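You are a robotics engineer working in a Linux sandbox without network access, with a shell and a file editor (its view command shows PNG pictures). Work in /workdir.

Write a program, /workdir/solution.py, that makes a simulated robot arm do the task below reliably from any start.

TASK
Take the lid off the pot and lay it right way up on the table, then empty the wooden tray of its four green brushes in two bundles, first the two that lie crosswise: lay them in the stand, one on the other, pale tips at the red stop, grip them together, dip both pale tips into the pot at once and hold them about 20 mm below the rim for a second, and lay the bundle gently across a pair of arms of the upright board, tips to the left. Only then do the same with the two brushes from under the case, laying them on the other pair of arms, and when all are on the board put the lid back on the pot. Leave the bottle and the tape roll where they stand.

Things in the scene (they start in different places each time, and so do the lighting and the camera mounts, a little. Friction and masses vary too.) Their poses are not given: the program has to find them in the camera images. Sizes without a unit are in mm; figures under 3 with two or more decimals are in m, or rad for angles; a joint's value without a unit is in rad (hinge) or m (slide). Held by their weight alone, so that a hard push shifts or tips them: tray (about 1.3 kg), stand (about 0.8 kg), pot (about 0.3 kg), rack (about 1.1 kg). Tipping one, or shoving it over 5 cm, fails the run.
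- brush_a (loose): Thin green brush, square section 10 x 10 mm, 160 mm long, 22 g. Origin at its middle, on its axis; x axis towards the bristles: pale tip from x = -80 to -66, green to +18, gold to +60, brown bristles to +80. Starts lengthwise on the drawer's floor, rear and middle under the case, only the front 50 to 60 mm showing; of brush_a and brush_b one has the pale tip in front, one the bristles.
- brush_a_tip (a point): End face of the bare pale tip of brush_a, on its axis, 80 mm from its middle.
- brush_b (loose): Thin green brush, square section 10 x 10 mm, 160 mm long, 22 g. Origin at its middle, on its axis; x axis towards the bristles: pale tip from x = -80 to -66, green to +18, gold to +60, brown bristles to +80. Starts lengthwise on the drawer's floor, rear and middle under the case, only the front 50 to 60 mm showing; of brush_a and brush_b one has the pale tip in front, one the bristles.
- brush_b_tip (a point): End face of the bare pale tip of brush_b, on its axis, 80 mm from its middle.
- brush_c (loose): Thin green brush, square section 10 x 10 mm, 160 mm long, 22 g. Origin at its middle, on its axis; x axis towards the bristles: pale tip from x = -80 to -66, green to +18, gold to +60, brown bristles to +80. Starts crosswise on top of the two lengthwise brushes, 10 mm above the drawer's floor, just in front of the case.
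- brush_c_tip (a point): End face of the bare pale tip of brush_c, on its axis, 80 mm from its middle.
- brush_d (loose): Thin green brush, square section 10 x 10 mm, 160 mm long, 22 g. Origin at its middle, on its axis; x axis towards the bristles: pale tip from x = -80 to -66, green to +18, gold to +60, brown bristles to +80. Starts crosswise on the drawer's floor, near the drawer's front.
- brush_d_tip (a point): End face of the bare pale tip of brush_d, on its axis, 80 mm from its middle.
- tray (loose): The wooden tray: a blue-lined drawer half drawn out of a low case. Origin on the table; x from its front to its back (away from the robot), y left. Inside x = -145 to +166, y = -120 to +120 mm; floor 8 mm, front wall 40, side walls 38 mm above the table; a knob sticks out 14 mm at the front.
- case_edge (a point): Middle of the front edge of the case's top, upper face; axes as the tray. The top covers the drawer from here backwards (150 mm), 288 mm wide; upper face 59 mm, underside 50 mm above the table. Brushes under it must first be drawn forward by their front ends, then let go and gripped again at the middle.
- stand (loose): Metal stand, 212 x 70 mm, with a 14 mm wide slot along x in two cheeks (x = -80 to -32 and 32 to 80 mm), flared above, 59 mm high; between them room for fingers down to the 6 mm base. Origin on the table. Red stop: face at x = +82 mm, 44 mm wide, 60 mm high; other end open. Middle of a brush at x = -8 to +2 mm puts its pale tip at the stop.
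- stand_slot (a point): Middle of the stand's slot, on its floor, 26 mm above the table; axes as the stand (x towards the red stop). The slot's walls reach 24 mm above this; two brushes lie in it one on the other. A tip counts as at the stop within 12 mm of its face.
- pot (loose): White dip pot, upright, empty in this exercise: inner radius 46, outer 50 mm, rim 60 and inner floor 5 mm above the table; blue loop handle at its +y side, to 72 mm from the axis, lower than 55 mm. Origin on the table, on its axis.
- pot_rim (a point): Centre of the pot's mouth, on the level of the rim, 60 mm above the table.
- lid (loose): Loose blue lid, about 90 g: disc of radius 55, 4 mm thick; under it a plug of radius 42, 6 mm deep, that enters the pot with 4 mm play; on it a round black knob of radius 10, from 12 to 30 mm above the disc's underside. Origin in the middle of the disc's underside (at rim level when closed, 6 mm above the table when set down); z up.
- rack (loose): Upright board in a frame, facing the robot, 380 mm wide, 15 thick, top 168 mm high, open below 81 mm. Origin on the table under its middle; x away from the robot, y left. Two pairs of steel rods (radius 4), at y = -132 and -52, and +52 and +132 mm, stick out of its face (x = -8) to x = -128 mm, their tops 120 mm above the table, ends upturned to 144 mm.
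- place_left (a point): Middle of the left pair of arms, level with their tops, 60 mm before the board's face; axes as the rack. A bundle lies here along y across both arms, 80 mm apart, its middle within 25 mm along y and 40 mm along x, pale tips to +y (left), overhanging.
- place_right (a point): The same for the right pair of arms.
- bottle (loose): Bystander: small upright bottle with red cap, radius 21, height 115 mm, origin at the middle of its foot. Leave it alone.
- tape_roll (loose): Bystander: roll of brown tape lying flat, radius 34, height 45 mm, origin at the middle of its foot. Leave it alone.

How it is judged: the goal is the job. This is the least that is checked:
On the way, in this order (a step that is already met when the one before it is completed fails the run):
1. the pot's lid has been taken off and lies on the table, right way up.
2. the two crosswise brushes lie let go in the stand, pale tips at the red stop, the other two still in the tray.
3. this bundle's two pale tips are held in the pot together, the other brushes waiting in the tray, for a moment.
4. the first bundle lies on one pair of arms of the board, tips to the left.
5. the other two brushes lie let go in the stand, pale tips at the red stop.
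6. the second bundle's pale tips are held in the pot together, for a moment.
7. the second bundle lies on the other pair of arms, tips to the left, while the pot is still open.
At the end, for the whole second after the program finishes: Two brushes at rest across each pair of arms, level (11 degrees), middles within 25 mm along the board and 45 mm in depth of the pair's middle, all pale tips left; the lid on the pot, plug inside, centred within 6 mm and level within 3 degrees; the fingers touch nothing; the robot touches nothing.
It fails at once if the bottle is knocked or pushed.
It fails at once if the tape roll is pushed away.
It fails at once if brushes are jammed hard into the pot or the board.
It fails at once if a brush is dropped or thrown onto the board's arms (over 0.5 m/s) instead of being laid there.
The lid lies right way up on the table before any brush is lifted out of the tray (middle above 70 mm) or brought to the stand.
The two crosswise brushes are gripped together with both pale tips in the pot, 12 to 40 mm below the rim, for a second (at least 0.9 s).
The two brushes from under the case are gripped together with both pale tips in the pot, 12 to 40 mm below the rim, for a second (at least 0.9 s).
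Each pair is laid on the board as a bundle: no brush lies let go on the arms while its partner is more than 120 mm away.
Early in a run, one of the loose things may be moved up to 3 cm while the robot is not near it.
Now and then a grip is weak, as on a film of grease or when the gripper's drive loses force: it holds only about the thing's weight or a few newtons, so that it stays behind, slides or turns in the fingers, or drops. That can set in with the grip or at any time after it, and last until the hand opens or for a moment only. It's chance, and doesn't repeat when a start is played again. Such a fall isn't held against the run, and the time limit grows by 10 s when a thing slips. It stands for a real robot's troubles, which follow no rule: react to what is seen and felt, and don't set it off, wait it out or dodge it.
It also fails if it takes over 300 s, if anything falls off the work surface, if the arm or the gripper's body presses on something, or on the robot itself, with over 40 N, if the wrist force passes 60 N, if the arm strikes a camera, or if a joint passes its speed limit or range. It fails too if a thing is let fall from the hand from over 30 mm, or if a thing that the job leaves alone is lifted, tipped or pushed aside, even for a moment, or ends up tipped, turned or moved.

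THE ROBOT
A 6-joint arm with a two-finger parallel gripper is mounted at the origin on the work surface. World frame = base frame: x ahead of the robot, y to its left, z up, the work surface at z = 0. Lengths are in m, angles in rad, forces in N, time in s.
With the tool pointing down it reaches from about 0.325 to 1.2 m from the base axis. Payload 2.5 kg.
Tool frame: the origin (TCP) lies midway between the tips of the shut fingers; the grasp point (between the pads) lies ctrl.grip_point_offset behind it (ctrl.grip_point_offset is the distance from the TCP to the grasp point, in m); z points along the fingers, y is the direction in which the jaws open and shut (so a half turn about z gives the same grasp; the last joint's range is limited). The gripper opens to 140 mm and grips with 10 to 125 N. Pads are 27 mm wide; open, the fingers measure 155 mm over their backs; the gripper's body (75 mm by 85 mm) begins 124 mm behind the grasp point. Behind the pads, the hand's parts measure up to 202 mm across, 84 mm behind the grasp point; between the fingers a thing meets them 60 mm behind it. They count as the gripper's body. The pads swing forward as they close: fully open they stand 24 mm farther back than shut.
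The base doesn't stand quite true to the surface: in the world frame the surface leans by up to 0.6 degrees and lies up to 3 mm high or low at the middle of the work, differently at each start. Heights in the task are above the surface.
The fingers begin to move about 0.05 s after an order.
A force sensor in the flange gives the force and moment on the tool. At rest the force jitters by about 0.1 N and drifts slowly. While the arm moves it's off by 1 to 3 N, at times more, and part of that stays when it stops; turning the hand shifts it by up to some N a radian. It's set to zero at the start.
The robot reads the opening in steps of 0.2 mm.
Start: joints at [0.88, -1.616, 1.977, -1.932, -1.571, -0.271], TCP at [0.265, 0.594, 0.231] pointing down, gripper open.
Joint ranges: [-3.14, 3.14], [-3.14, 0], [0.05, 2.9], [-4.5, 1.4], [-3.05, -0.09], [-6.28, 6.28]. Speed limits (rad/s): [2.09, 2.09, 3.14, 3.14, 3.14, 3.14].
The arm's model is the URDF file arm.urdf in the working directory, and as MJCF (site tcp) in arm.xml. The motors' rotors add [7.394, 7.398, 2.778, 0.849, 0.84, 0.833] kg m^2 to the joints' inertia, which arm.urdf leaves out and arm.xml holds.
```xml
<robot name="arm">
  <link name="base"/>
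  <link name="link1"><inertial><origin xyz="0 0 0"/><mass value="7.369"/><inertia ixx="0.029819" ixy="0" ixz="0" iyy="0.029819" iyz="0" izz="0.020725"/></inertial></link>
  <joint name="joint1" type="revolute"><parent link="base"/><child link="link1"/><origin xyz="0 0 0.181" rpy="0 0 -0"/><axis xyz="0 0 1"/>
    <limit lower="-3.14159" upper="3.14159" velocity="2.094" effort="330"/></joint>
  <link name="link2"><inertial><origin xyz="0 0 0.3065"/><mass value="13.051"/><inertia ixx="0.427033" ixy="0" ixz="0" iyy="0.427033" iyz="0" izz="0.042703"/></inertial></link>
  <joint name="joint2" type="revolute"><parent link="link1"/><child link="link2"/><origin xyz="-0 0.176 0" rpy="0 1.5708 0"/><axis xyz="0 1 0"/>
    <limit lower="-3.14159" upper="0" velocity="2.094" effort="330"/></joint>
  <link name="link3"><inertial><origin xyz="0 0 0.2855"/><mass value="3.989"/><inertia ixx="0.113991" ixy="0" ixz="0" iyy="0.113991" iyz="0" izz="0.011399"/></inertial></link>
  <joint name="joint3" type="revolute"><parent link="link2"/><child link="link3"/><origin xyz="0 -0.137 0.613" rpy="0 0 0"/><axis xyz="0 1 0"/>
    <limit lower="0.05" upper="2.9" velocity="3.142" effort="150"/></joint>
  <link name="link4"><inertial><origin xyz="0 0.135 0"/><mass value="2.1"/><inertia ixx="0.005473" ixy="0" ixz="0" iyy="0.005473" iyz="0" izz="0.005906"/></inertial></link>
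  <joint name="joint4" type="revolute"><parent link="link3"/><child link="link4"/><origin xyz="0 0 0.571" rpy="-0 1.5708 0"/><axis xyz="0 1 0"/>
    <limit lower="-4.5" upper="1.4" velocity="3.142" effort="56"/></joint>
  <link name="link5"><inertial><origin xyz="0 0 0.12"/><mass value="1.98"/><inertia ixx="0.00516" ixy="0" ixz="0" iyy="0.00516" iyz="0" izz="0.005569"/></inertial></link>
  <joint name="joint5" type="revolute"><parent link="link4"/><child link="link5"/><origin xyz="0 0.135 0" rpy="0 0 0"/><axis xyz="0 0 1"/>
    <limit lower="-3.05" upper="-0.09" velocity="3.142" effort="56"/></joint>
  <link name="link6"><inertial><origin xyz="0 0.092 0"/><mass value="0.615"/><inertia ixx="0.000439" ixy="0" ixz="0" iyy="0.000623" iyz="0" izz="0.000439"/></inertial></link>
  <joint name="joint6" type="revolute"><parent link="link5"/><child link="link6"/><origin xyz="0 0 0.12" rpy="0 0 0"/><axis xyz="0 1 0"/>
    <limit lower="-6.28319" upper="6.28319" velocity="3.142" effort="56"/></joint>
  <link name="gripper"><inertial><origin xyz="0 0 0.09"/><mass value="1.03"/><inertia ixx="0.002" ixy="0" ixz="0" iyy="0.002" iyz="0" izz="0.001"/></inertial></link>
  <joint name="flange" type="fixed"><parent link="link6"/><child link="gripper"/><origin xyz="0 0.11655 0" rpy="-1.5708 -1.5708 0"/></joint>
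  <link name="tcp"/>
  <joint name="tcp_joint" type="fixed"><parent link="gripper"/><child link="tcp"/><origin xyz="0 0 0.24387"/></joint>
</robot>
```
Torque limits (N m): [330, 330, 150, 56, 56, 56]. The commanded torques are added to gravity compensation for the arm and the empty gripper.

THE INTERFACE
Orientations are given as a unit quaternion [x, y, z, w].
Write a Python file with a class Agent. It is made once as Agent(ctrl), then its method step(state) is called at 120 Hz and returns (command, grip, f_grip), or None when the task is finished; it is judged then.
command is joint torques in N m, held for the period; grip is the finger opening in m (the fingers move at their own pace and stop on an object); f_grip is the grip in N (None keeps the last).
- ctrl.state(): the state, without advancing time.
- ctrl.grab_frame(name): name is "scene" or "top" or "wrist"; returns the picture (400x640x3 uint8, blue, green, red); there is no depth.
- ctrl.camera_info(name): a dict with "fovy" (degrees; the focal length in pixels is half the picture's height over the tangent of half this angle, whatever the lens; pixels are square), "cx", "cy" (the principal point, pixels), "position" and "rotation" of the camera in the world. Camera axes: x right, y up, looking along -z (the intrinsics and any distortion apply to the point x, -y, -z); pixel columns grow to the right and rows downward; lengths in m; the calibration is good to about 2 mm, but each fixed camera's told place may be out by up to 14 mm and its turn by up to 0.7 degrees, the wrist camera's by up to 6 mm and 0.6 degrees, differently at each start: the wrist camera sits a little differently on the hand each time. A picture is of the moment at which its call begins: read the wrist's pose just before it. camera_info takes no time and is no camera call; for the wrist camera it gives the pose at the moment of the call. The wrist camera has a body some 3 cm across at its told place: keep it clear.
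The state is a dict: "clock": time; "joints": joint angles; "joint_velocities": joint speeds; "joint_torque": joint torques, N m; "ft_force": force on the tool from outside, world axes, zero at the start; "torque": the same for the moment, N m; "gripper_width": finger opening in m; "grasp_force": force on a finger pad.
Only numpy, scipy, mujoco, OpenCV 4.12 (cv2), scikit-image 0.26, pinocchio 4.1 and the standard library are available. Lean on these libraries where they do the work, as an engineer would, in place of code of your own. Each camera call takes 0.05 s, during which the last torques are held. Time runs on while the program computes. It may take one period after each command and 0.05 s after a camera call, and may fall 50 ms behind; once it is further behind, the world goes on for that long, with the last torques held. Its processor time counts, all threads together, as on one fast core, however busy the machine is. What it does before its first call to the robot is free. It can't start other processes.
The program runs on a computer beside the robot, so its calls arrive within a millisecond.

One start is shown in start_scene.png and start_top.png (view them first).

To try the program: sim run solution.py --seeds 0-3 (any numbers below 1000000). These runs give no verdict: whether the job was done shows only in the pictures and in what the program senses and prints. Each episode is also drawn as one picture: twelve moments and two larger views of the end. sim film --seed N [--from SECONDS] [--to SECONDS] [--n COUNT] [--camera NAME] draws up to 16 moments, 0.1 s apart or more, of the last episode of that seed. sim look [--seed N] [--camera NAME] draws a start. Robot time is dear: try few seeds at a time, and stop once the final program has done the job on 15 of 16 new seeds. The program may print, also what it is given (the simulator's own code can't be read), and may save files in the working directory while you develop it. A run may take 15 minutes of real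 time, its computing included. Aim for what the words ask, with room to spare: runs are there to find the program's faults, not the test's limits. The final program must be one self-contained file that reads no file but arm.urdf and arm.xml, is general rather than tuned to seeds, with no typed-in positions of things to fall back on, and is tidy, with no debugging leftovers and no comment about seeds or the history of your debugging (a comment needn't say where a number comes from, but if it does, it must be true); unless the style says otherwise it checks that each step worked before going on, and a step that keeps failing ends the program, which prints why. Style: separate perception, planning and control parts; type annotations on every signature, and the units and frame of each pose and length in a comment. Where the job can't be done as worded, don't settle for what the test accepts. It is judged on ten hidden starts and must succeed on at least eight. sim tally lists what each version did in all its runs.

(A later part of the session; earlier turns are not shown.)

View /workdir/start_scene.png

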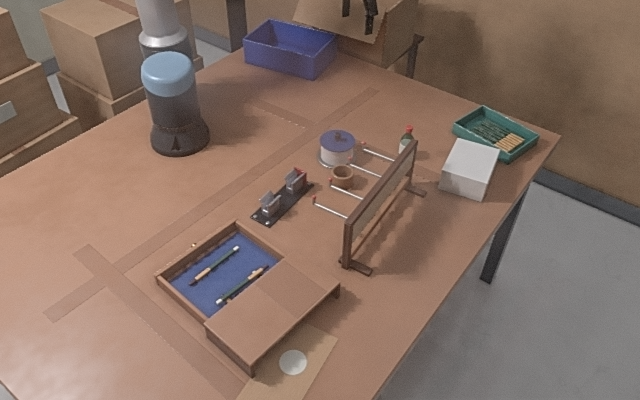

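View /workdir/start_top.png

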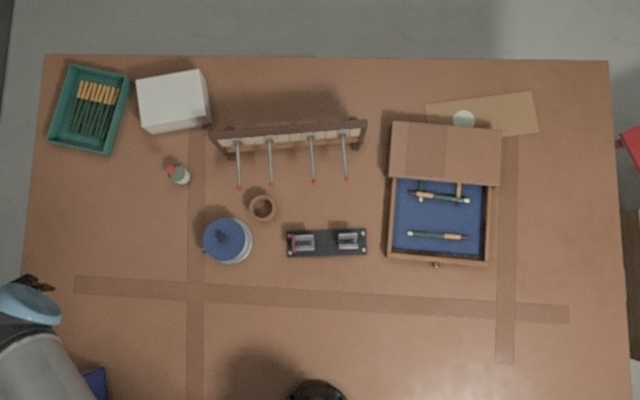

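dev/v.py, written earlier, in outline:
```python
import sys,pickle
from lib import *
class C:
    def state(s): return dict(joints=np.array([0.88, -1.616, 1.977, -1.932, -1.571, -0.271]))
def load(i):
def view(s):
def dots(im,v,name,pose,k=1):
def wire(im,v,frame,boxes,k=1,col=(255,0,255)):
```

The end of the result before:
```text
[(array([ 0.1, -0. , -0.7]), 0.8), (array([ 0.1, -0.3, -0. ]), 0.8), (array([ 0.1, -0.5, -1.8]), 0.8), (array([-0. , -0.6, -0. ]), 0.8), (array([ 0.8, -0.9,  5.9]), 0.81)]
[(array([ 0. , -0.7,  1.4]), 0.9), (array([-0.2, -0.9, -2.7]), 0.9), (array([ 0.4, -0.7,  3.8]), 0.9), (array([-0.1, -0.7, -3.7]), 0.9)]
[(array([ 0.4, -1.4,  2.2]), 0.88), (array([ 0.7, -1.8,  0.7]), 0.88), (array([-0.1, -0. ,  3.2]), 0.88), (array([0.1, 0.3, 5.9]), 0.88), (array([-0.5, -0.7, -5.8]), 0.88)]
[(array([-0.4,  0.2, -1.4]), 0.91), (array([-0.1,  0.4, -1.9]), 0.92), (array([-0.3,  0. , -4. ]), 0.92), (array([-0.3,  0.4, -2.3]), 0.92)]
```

```bash
cd /workdir; time sim run dev/runi.py --seeds 2-5 | tee dev/out.txt; for i in $(grep -oP '^\s+id \K\d+' dev/out.txt); do echo == $i; awk '$1>20' dev/d/r_$i.txt | grep -E '###|!!!|>>|plan_grasp|plan_nudge|outline lid' | cut -c1-150; done
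```

```text
seed 2: ran (151.67 s, 5.83 s of it while the program computed)
  peaks (forces smoothed over 0.04 s; joint_speed as a share of its limit): {'wrist_N': 10.01, 'joint_speed': 0.81}
  printed:
    28.7 s: trying to take the lid off: it slipped out of the fingers
    41.9 s: trying to lay two brushes in the stand: it slipped out of the fingers
    89.8 s: trying to dip a bundle and lay it on the board: one brush of the bundle has slipped out
    harness stop
    id 07683 table [ 0.      0.     -0.0018  0.     -0.0021  0.0069]
seed 3: ran (175.77 s, 7.31 s of it while the program computed)
  peaks (forces smoothed over 0.04 s; joint_speed as a share of its limit): {'wrist_N': 10.82, 'joint_speed': 0.8}
  printed:
    29.4 s: trying to take the lid off: it slipped out of the fingers
    53.6 s: trying to lay two brushes in the stand: it slipped out of the fingers
    100.0 s: trying to dip a bundle and lay it on the board: it slipped out of the fingers
    harness stop
    id 37036 table [ 0.      0.     -0.0082  0.     -0.0098  0.0029]
seed 4: ran (168.85 s, 6.33 s of it while the program computed)
  peaks (forces smoothed over 0.04 s; joint_speed as a share of its limit): {'wrist_N': 11.59, 'joint_speed': 0.8}
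  printed:
    42.2 s: trying to lay two brushes in the stand: it slipped out of the fingers
    76.3 s: trying to lay two brushes in the stand: it slipped out of the fingers
    104.6 s: trying to dip a bundle and lay it on the board: it slipped out of the fingers
    112.4 s: trying to lay two brushes in the stand: the fingertips landed on something
    harness stop
    id 61772 table [ 0.      0.      0.0059  0.      0.0051 -0.0017]
seed 5: ran (108.26 s, 4.77 s of it while the program computed)
  peaks (forces smoothed over 0.04 s; joint_speed as a share of its limit): {'wrist_N': 8.74, 'joint_speed': 0.8}
  printed:
    44.3 s: trying to lay two brushes in the stand: it slipped out of the fingers
    harness stop
    id 08469 table [ 0.      0.     -0.0003  0.      0.0019  0.0086]
seed 2 drawn, picture: /workdir/pics/film_20_2.png
seed 3 drawn, picture: /workdir/pics/film_20_3.png
seed 4 drawn, picture: /workdir/pics/film_20_4.png
seed 5 drawn, picture: /workdir/pics/film_20_5.png
4 run
== 07683
22.34 [8] >> take_lid_off
24.60 [10] fit_outline lid [0.4557 0.2479 0.059  0.     0.     0.    ] q=0.86 cpu 0.12
24.60 [10] fit_outline lid [ 0.4555  0.2477  0.0584  0.      0.0077 -0.0172] q=0.85 cpu 0.03
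27.32 [10] >> set_aside
28.23 [10] ### inject ('lid', 'set_aside', 0.9, 0.15) [ 0.2947  0.2571  0.11    1.5708 -0.      0.    ]
28.70 [10] !!! 28.7 s: trying to take the lid off: it slipped out of the fingers
28.70 [10] >> clear_hand
29.18 [10] >> take_lid_off
30.73 [12] fit_outline lid [0.28   0.2504 0.0055 0.     0.     0.    ] q=0.89 cpu 0.12
30.73 [12] fit_outline lid [ 0.2797  0.2503  0.0049  0.      0.0297 -0.0224] q=0.90 cpu 0.04
30.73 [12] >> process_bundle
32.99 [14] >> add_brush
35.55 [16] plan_grasp (array([ 0.541 , -0.3134,  0.02  ,  4.6691,  0.    ,  0.    ]), 0.024, np.float64(-5.551115123125783e-17), 1) cpu 0.01
40.42 [16] >> lay_in_stand
41.43 [16] ### inject ('brush', 'lay_in_stand', 1.0, 0.15) [ 0.5135 -0.2239  0.095  -2.4614  0.      0.    ]
41.89 [16] !!! 41.9 s: trying to lay two brushes in the stand: it slipped out of the fingers
41.89 [16] >> clear_hand
44.91 [18] >> add_brush
49.48 [22] plan_grasp (array([ 0.4458, -0.3066,  0.01  ,  1.4352,  0.    ,  0.    ]), 0.024, np.float64(-5.551115123125783e-17), 1) cpu 0.01
52.41 [22] >> lay_in_stand
58.85 [25] >> add_brush
61.80 [27] >> draw_out
68.45 [29] plan_grasp (array([ 0.4925, -0.2325,  0.01  ,  2.8959,  0.    ,  0.    ]), 0.024, np.float64(-5.551115123125783e-17), 1) cpu 0.01
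71.88 [29] >> lay_in_stand
85.71 [37] >> dip_bundle
89.31 [38] ### inject ('bundle', 'dip_bundle', 3.6, 0.2) [0.4563 0.1968 0.0882 1.5708 0.8378 0.    ]
89.82 [38] !!! 89.8 s: trying to dip a bundle and lay it on the board: one brush of the bundle has slipped out
89.82 [38] >> clear_hand
89.82 [38] >> set_aside
93.83 [38] >> process_bundle
96.93 [40] >> add_brush
99.72 [42] plan_grasp (array([0.3574, 0.4483, 0.002 , 1.6087, 0.    , 0.    ]), 0.024, np.float64(-5.551115123125783e-17), 1) cpu 0.01
102.77 [42] >> lay_in_stand
109.56 [45] >> add_brush
111.72 [47] plan_grasp (array([0.4555, 0.2225, 0.0499, 1.6419, 0.5734, 0.    ]), 0.024, np.float64(-5.551115123125783e-17), 1) cpu 0.01
114.51 [47] >> set_aside
121.08 [49] plan_grasp (array([0.3482, 0.3451, 0.002 , 1.566 , 0.    , 0.    ]), 0.024, np.float64(-5.551115123125783e-17), 1) cpu 0.01
124.09 [49] >> lay_in_stand
137.68 [57] >> dip_bundle
142.53 [59] >> hang_bundle
148.29 [60] >> bundle_is_hung
150.28 [62] >> process_bundle
== 37036
23.29 [8] >> take_lid_off
26.21 [10] fit_outline lid [ 0.4634 -0.0125  0.0596  0.      0.      0.    ] q=0.86 cpu 0.13
26.21 [10] fit_outline lid [ 0.4631 -0.0126  0.059   0.      0.0203 -0.0234] q=0.85 cpu 0.03
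28.93 [10] ### inject ('lid', 'take_lid_off', 0.25, 0.15) [ 0.4631 -0.0126  0.1017  1.5708 -0.      0.    ]
29.00 [10] >> set_aside
29.40 [10] !!! 29.4 s: trying to take the lid off: it slipped out of the fingers
29.40 [10] >> clear_hand
29.88 [10] >> take_lid_off
31.59 [12] fit_outline lid [ 0.462  -0.012   0.0597  0.      0.      0.    ] q=0.86 cpu 0.13
31.59 [12] fit_outline lid [ 0.462  -0.0124  0.0596  0.      0.0159 -0.0319] q=0.85 cpu 0.04
34.38 [12] >> set_aside
40.76 [14] fit_outline lid [0.2776 0.2747 0.0078 0.     0.     0.    ] q=0.86 cpu 0.12
40.76 [14] fit_outline lid [ 0.2772  0.2743  0.0064  0.      0.04   -0.0316] q=0.88 cpu 0.03
40.76 [14] >> process_bundle
42.60 [16] >> add_brush
46.32 [18] plan_grasp (array([ 0.5329, -0.3078,  0.02  , -1.5686,  0.    ,  0.    ]), 0.024, np.float64(-5.551115123125783e-17), 1) cpu 0.01
51.23 [18] >> lay_in_stand
53.13 [18] ### inject ('brush', 'lay_in_stand', 1.9, 0.15) [ 0.4596  0.0437  0.155   0.5211  0.     -0.    ]
53.58 [18] !!! 53.6 s: trying to lay two brushes in the stand: it slipped out of the fingers
53.58 [18] >> clear_hand
56.12 [20] >> add_brush
58.16 [22] plan_grasp (array([ 0.4299,  0.1238,  0.0073,  1.1123, -0.0639,  0.    ]), 0.024, np.float64(-5.551115123125783e-17), 3) cpu 0.02
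61.70 [22] >> set_aside
68.34 [24] plan_grasp (array([0.2952, 0.4214, 0.002 , 1.5697, 0.    , 0.    ]), 0.024, np.float64(-5.551115123125783e-17), 1) cpu 0.01
71.36 [24] >> lay_in_stand
77.52 [27] >> add_brush
81.10 [29] plan_grasp (array([ 0.4354, -0.3064,  0.01  ,  1.4667,  0.    ,  0.    ]), 0.024, np.float64(-5.551115123125783e-17), 1) cpu 0.01
84.04 [29] >> lay_in_stand
98.91 [37] >> dip_bundle
99.51 [37] ### inject ('bundle', 'dip_bundle', 0.6, 0.2) [0.4214 0.219  0.1549 1.715  0.0721 0.    ]
100.02 [37] !!! 100.0 s: trying to dip a bundle and lay it on the board: it slipped out of the fingers
100.02 [37] >> clear_hand
100.49 [37] >> process_bundle
102.73 [39] >> add_brush
104.80 [41] plan_grasp (array([ 0.4341,  0.134 ,  0.023 ,  1.6824, -0.2476,  0.    ]), 0.024, np.float64(-5.551115123125783e-17), 1) cpu 0.01
107.64 [41] >> set_aside
114.56 [43] plan_grasp (array([0.2953, 0.4202, 0.002 , 1.5724, 0.    , 0.    ]), 0.024, np.float64(-5.551115123125783e-17), 1) cpu 0.01
117.57 [43] >> lay_in_stand
123.57 [46] >> add_brush
125.76 [48] plan_grasp None cpu 1.17
126.53 [48] >> nudge
126.53 [48] plan_nudge (array([0.3972, 0.0334, 0.01  , 0.2624, 0.    , 0.    ]), array([-0.0057,  0.0212,  0.    ])) cpu 0.05
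134.53 [50] plan_grasp None cpu 1.18
135.26 [50] >> nudge
135.26 [50] plan_nudge (array([0.4227, 0.0564, 0.01  , 0.2629, 0.    , 0.    ]), array([-0.0057,  0.0212,  0.    ])) cpu 0.07
143.26 [52] plan_grasp (array([0.4207, 0.0671, 0.002 , 0.2635, 0.    , 0.    ]), 0.024, np.float64(-5.551115123125783e-17), 1) cpu 0.01
146.72 [52] >> lay_in_stand
161.43 [60] >> dip_bundle
166.47 [62] >> hang_bundle
172.40 [63] >> bundle_is_hung
174.38 [65] >> process_bundle
== 61772
20.80 [8] >> take_lid_off
23.02 [10] fit_outline lid [0.4321 0.25   0.06   0.     0.     0.    ] q=0.77 cpu 0.09
23.02 [10] fit_outline lid [ 0.4323  0.2502  0.0607  0.     -0.0113  0.0138] q=0.77 cpu 0.03
25.55 [10] >> set_aside
31.42 [12] fit_outline lid [0.2782 0.2744 0.0084 0.     0.     0.    ] q=0.80 cpu 0.14
31.42 [12] fit_outline lid [0.2778 0.2743 0.008  0.     0.014  0.0028] q=0.81 cpu 0.04
31.42 [12] >> process_bundle
33.80 [14] >> add_brush
36.33 [16] plan_grasp (array([ 0.5815, -0.2894,  0.02  ,  4.6584,  0.    ,  0.    ]), 0.024, np.float64(-5.551115123125783e-17), 1) cpu 0.01
41.20 [16] >> lay_in_stand
41.71 [16] ### inject ('brush', 'lay_in_stand', 0.5, 0.15) [ 0.575  -0.2734  0.095  -1.7813  0.      0.    ]
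42.17 [16] !!! 42.2 s: trying to lay two brushes in the stand: it slipped out of the fingers
42.17 [16] >> clear_hand
46.01 [18] >> add_brush
48.90 [20] plan_grasp (array([ 0.5657, -0.2546,  0.0239,  4.2914,  0.1644,  0.    ]), 0.024, np.float64(-5.551115123125783e-17), 1) cpu 0.01
53.44 [20] >> set_aside
61.26 [22] plan_grasp (array([ 0.3456, -0.18  ,  0.002 ,  1.576 ,  0.    ,  0.    ]), 0.024, np.float64(-5.551115123125783e-17), 1) cpu 0.01
64.27 [22] >> lay_in_stand
70.46 [25] >> add_brush
73.37 [27] plan_grasp (array([ 0.487 , -0.3035,  0.01  ,  1.5219,  0.    ,  0.    ]), 0.024, np.float64(-5.551115123125783e-17), 1) cpu 0.01
76.28 [27] !!! 76.3 s: trying to lay two brushes in the stand: it slipped out of the fingers
76.28 [27] >> clear_hand
79.03 [29] >> add_brush
81.83 [31] plan_grasp (array([ 0.4875, -0.3034,  0.01  ,  1.5332,  0.    ,  0.    ]), 0.024, np.float64(-5.551115123125783e-17), 1) cpu 0.01
84.76 [31] >> lay_in_stand
98.38 [39] >> dip_bundle
103.24 [41] >> hang_bundle
104.14 [41] ### inject ('bundle', 'hang_bundle', 0.9, 0.2) [0.5759 0.0761 0.1999 1.6229 0.3363 0.0004]
104.64 [41] !!! 104.6 s: trying to dip a bundle and lay it on the board: it slipped out of the fingers
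104.64 [41] >> clear_hand
105.12 [41] >> process_bundle
105.12 [41] >> bundle_is_hung
108.92 [45] >> add_brush
111.00 [47] plan_grasp (array([ 0.713 , -0.0158,  0.122 ,  1.7529,  0.    ,  0.    ]), 0.016, np.float64(-5.551115123125783e-17), 1) cpu 0.01
112.36 [47] !!! 112.4 s: trying to lay two brushes in the stand: the fingertips landed on something
112.36 [47] >> clear_hand
115.05 [49] >> add_brush
117.21 [51] plan_grasp (array([0.7127, 0.0161, 0.122 , 1.7584, 0.    , 0.    ]), 0.016, np.float64(-0.03200000000000003), 1) cpu 0.06
119.94 [51] >> set_aside
127.37 [53] plan_grasp (array([ 0.3456, -0.1805,  0.002 ,  1.5776,  0.    ,  0.    ]), 0.024, np.float64(-5.551115123125783e-17), 1) cpu 0.02
130.38 [53] >> lay_in_stand
136.62 [56] >> add_brush
138.49 [58] plan_grasp (array([0.6639, 0.015 , 0.122 , 1.534 , 0.    , 0.    ]), 0.024, np.float64(-5.551115123125783e-17), 1) cpu 0.01
141.00 [58] >> lay_in_stand
154.62 [66] >> dip_bundle
159.49 [68] >> hang_bundle
165.36 [69] >> bundle_is_hung
167.45 [71] >> process_bundle
== 08469
21.54 [8] >> take_lid_off
24.18 [10] fit_outline lid [0.4247 0.0229 0.0598 0.     0.     0.    ] q=0.88 cpu 0.13
24.18 [10] fit_outline lid [ 0.4247  0.0227  0.0594  0.      0.0014 -0.0135] q=0.87 cpu 0.04
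26.73 [10] >> set_aside
32.83 [12] fit_outline lid [0.335  0.2007 0.0065 0.     0.     0.    ] q=0.90 cpu 0.10
32.83 [12] fit_outline lid [ 0.3349  0.2004  0.0062  0.      0.0066 -0.0256] q=0.91 cpu 0.03
32.83 [12] >> process_bundle
34.58 [14] >> add_brush
38.10 [16] plan_grasp (array([ 0.5752, -0.2767,  0.02  ,  4.6547,  0.    ,  0.    ]), 0.024, np.float64(-5.551115123125783e-17), 1) cpu 0.02
42.98 [16] >> lay_in_stand
43.88 [16] ### inject ('brush', 'lay_in_stand', 0.9, 0.15) [ 0.5711 -0.2573  0.185  -1.7471 -0.      0.    ]
44.33 [16] !!! 44.3 s: trying to lay two brushes in the stand: it slipped out of the fingers
44.33 [16] >> clear_hand
48.46 [18] >> add_brush
51.97 [20] plan_grasp (array([ 0.5605, -0.2317,  0.0241,  4.2129,  0.1852, -0.    ]), 0.024, np.float64(-5.551115123125783e-17), 1) cpu 0.01
56.44 [20] >> set_aside
64.73 [22] plan_grasp (array([ 0.334 , -0.2004,  0.002 ,  1.5724,  0.    ,  0.    ]), 0.024, np.float64(-5.551115123125783e-17), 1) cpu 0.02
67.74 [22] >> lay_in_stand
74.49 [25] >> add_brush
77.99 [27] plan_grasp (array([ 0.4728, -0.272 ,  0.01  ,  1.5332,  0.    ,  0.    ]), 0.024, np.float64(-5.551115123125783e-17), 1) cpu 0.01
80.94 [27] >> lay_in_stand
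95.43 [35] >> dip_bundle
100.31 [37] >> hang_bundle
103.22 [38] ### inject ('bundle', 'hang_bundle', 2.9, 0.06) [ 0.6529  0.1754  0.134   1.5428  0.     -0.    ]
104.88 [38] >> bundle_is_hung
106.87 [40] >> process_bundle

real	6m1.824s
user	0m0.059s
sys	0m0.002s
```

```bash
cd /workdir; python3 - <<'EOF'
import sys; sys.path.insert(0,'dev')
from v import *
o=[]
for i,ks in (('07683',(15,19,21,26,28,46)),('37036',(21,40,47,49)),('61772',(19,42,46,50)),('08469',(39,))):
    R=load(i)
    for k in ks:
        s=R['shots'][k]; im=s['im'][:300,80:560].copy(); cv2.putText(im,f"{i} {k} t={s['t']:.1f}",(5,15),0,.5,(255,255,255),1); o.append(im)
sheet(o,3)
EOF
awk '$1>44 && $1<69' dev/d/r_07683.txt | grep -E 'fit_brush|find_br|plan_d' | cut -c1-170;  awk '$1>123 && $1<144' dev/d/r_37036.txt | cut -c1-170; awk '$1>105 && $1<118' dev/d/r_61772.txt | grep -v outline| cut -c1-170;  awk '$1>100' dev/d/r_08469.txt | cut -c1-170
```

View /workdir/pics/m.png

```text
44.80 [18] find_brushes 0 cpu 0.05
46.77 [20] fit_brush [ 0.5027 -0.2342  0.013  -0.2428  0.    ] [113. 130.][(81.8, 0.0122, -0.0021), (86.8, 0.013, 0.0), (69.5, 0.023, 0.01)] cpu 0.09
46.77 [20] fit_brush [ 0.4443 -0.3046  0.013  -1.7239  0.    ] [58. 67.][(42.5, 0.0096, -0.0097), (44.9, 0.013, 0.0), (39.9, 0.023, 0.01)] cpu 0.09
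46.77 [20] fit_brush [ 0.5885 -0.2687  0.013  -0.2185  0.    ] [18. 33.][(21.8, 0.0051, -0.0415), (11.4, 0.013, 0.0), (10.1, 0.023, 0.01)] cpu 0.09
46.77 [20] find_brushes 2 cpu 0.55
48.97 [22] fit_brush [ 0.4458 -0.3066  0.013  -1.7064  0.    ] [127. 146.][(91.9, 0.0129, -0.0002), (98.3, 0.013, 0.0), (78.3, 0.023, 0.01)] cpu 0.12
48.97 [22] fit_brush [ 0.503  -0.2339  0.013  -0.2454  0.    ] [124. 141.][(89.6, 0.0113, -0.0028), (95.9, 0.013, 0.0), (79.5, 0.023, 0.01)] cpu 0.09
48.97 [22] fit_brush [ 0.606  -0.2685  0.013  -0.1413  0.    ] [52. 59.][(42.2, -0.0012, -0.0241), (40.0, 0.013, 0.0), (32.3, 0.023, 0.01)] cpu 0.09
48.97 [22] fit_brush [ 0.601  -0.3563  0.013   3.0436  0.    ] [46. 60.][(30.8, 0.013, -0.0025), (33.8, 0.013, 0.0), (30.2, 0.023, 0.01)] cpu 0.08
48.97 [22] find_brushes 4 cpu 0.74
58.52 [25] fit_brush [ 0.4373  0.0211  0.031  -1.6416  0.    ] [54. 82.][(39.3, 0.032, -0.0113), (37.9, 0.031, 0.0), (27.6, 0.041, 0.0004)] cpu 0.10
58.52 [25] fit_brush [ 0.443   0.0281  0.041  -1.6416  0.    ] [ 2. 10.][(0.8, 0.0464, -0.0052), (0.5, 0.031, -0.0055), (0.4, 0.041, -0.0027)] cpu 0.10
58.52 [25] find_brushes 1 cpu 0.42
61.33 [27] fit_brush [ 0.5026 -0.2339  0.013  -0.245   0.    ] [128. 145.][(93.3, 0.0112, -0.004), (99.1, 0.013, 0.0), (83.2, 0.023, 0.01)] cpu 0.09
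61.33 [27] fit_brush [ 0.6079 -0.2681  0.013  -0.1293  0.    ] [52. 55.][(42.5, -0.001, -0.0231), (41.4, 0.013, 0.0), (15.2, 0.023, 0.01)] cpu 0.09
61.33 [27] fit_brush [ 0.6008 -0.3564  0.013   3.0422  0.    ] [45. 60.][(30.2, 0.0122, -0.0052), (32.9, 0.013, 0.0), (30.3, 0.023, 0.01)] cpu 0.09
61.33 [27] fit_brush [ 0.5074 -0.2357  0.023   2.9483  0.    ] [5. 9.][(1.5, 0.014, -0.0), (2.8, 0.013, 0.0), (3.1, 0.023, 0.01)] cpu 0.11
61.33 [27] find_brushes 3 cpu 0.71
61.80 [27] plan_draw (array([ 0.4406, -0.2183,  0.01  ,  2.8966,  0.    ,  0.    ]), 0.024, np.float64(-0.064), 1) cpu 0.01
67.97 [29] fit_brush [ 0.4925 -0.2325  0.013  -0.2457  0.    ] [127. 143.][(93.0, 0.0101, -0.0058), (98.6, 0.013, 0.0), (84.8, 0.023, 0.01)] cpu 0.10
67.97 [29] fit_brush [ 0.6075 -0.2695  0.013  -0.1601  0.    ] [55. 57.][(39.8, 0.012, -0.0026), (43.4, 0.013, 0.0), (34.0, 0.023, 0.01)] cpu 0.11
67.97 [29] fit_brush [ 0.601  -0.3582  0.013   2.9961  0.    ] [45. 60.][(30.0, 0.0127, -0.004), (32.9, 0.013, 0.0), (30.3, 0.023, 0.01)] cpu 0.10
67.97 [29] fit_brush [ 0.502  -0.2334  0.013   2.9501  0.    ] [ 5. 10.][(1.7, -0.0009, -0.0079), (2.6, 0.013, 0.0), (2.3, 0.023, 0.01)] cpu 0.10
67.97 [29] find_brushes 3 cpu 0.73
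123.19 [46] fit_outline stand [0.4169 0.2483 0.     1.7283 0.     0.    ] q=0.81 cpu 0.05
123.19 [46] fit_outline bottle [0.544  0.1548 0.     0.     0.     0.    ] q=0.78 cpu 0.01
123.19 [46] fit_outline tape [0.6134 0.3691 0.     0.     0.     0.    ] q=0.50 cpu 0.01
123.35 [46] fit_brush [ 0.4171  0.2457  0.031  -1.4133  0.    ] [62. 85.][(31.1, 0.0311, -0.0067), (44.6, 0.031, 0.0), (25.4, 0.041, 0.0)] cpu 0.06
123.35 [46] find_brushes 1 cpu 0.22
123.57 [46] >> add_brush
125.34 [48] fit_outline bottle [0.5404 0.1578 0.     0.     0.     0.    ] q=0.83 cpu 0.00
125.50 [48] fit_brush [ 0.4275  0.0363  0.005  -2.8792  0.    ] [108. 131.][(76.9, 0.0057, -0.0047), (82.2, 0.005, -0.005), (67.1, 0.015, -0.01)] cpu 0.09
125.50 [48] find_brushes 1 cpu 0.30
125.76 [48] plan_grasp None cpu 1.17
126.53 [48] >> nudge
126.53 [48] plan_nudge (array([0.3972, 0.0334, 0.01  , 0.2624, 0.    , 0.    ]), array([-0.0057,  0.0212,  0.    ])) cpu 0.05
128.84 [48] creep False [0.3972 0.0334 0.012  0.2624 0.     0.    ] w=0.0
129.50 [48] creep True [0.3972 0.0334 0.01   0.2624 0.     0.    ] w=0.0
131.20 [48] creep False [0.3915 0.0546 0.0095 0.2624 0.     0.    ] w=0.0
134.13 [50] fit_outline bottle [0.5402 0.1578 0.     0.     0.     0.    ] q=0.83 cpu 0.01
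134.29 [50] fit_brush [ 0.424   0.0516  0.005  -2.8787  0.    ] [115. 138.][(82.3, 0.0033, -0.0032), (87.8, 0.005, 0.0), (77.2, 0.015, -0.0048)] cpu 0.08
134.29 [50] find_brushes 1 cpu 0.29
134.53 [50] plan_grasp None cpu 1.18
135.26 [50] >> nudge
135.26 [50] plan_nudge (array([0.4227, 0.0564, 0.01  , 0.2629, 0.    , 0.    ]), array([-0.0057,  0.0212,  0.    ])) cpu 0.07
137.53 [50] creep False [0.4227 0.0564 0.012  0.2629 0.     0.    ] w=0.0
138.18 [50] creep True [0.4227 0.0564 0.01   0.2629 0.     0.    ] w=0.0
139.88 [50] creep False [0.4169 0.0776 0.0095 0.2629 0.     0.    ] w=0.0
142.87 [52] fit_outline bottle [0.5403 0.1577 0.     0.     0.     0.    ] q=0.81 cpu 0.00
143.03 [52] fit_brush [ 0.4207  0.0671  0.005  -2.8781  0.    ] [122. 146.][(88.0, 0.0034, -0.0049), (93.3, 0.005, 0.0), (80.3, 0.015, 0.01)] cpu 0.08
143.03 [52] find_brushes 1 cpu 0.25
143.26 [52] plan_grasp (array([0.4207, 0.0671, 0.002 , 0.2635, 0.    , 0.    ]), 0.024, np.float64(-5.551115123125783e-17), 1) cpu 0.01
105.12 [41] >> process_bundle
105.12 [41] >> bundle_is_hung
106.78 [43] fit_brush [ 0.7131 -0.016   0.125  -1.3862  0.    ] [117. 146.][(81.8, 0.1245, -0.0015), (87.3, 0.125, 0.0), (61.5, 0.135, 0.01)] cpu 0.10
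106.78 [43] fit_brush [ 0.6587  0.0148  0.125  -1.6188  0.    ] [ 94. 129.][(64.2, 0.1265, 0.0005), (68.6, 0.125, 0.0), (49.6, 0.135, 0.01)] cpu 0.09
106.78 [43] find_brushes 2 cpu 0.47
108.81 [45] find_brushes 0 cpu 0.05
108.92 [45] >> add_brush
110.70 [47] fit_brush [ 0.713  -0.0158  0.125  -1.3887  0.    ] [112. 141.][(78.1, 0.1264, 0.0006), (83.7, 0.125, 0.0), (62.3, 0.135, 0.008)] cpu 0.07
110.70 [47] fit_brush [ 0.6583  0.0151  0.125  -1.6193  0.    ] [ 94. 126.][(64.9, 0.1262, 0.0), (68.8, 0.125, 0.0), (49.1, 0.135, 0.01)] cpu 0.06
110.70 [47] find_brushes 2 cpu 0.37
111.00 [47] plan_grasp (array([ 0.713 , -0.0158,  0.122 ,  1.7529,  0.    ,  0.    ]), 0.016, np.float64(-5.551115123125783e-17), 1) cpu 0.01
112.36 [47] creep True [ 0.713  -0.0158  0.1313  1.7529  0.      0.    ] w=16.0
112.36 [47] !!! 112.4 s: trying to lay two brushes in the stand: the fingertips landed on something
112.36 [47] >> clear_hand
114.94 [49] find_brushes 0 cpu 0.05
115.05 [49] >> add_brush
116.83 [51] fit_brush [ 0.7187 -0.0153  0.125  -1.3832  0.    ] [112. 141.][(78.1, 0.1255, 0.0004), (83.8, 0.125, 0.0), (60.8, 0.135, 0.002)] cpu 0.11
116.83 [51] fit_brush [ 0.6636  0.0152  0.125  -1.6145  0.    ] [ 93. 126.][(63.9, 0.1265, 0.0006), (68.1, 0.125, 0.0), (48.1, 0.135, 0.01)] cpu 0.10
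116.83 [51] find_brushes 2 cpu 0.52
117.21 [51] plan_grasp (array([0.7127, 0.0161, 0.122 , 1.7584, 0.    , 0.    ]), 0.016, np.float64(-0.03200000000000003), 1) cpu 0.06
100.31 [37] >> hang_bundle
102.17 [38] find_held_brush [ 0.0005 -0.      0.      0.     -0.0291  0.    ] q=0.71 cpu 0.02
103.22 [38] ### inject ('bundle', 'hang_bundle', 2.9, 0.06) [ 0.6529  0.1754  0.134   1.5428  0.     -0.    ]
103.46 [38] weigh 0.03991763868872444 [ 0.6529  0.1755  0.134   1.5427  0.     -0.    ] w=7.1
103.81 [38] creep True [ 0.6529  0.1755  0.1336  1.5427  0.     -0.    ] w=7.1
104.41 [38] creep True [ 0.6529  0.1755  0.134   1.5427  0.     -0.    ] w=7.1
104.88 [38] >> bundle_is_hung
106.42 [40] fit_outline tape [0.4914 0.145  0.     0.     0.     0.    ] q=0.30 cpu 0.02
106.58 [40] fit_brush [ 0.6527  0.1758  0.135  -1.5956  0.    ] [107. 132.][(76.2, 0.1328, 0.0063), (67.6, 0.125, 0.0), (80.4, 0.135, 0.01)] cpu 0.09
106.58 [40] find_brushes 2 cpu 0.31
106.87 [40] >> process_bundle
```

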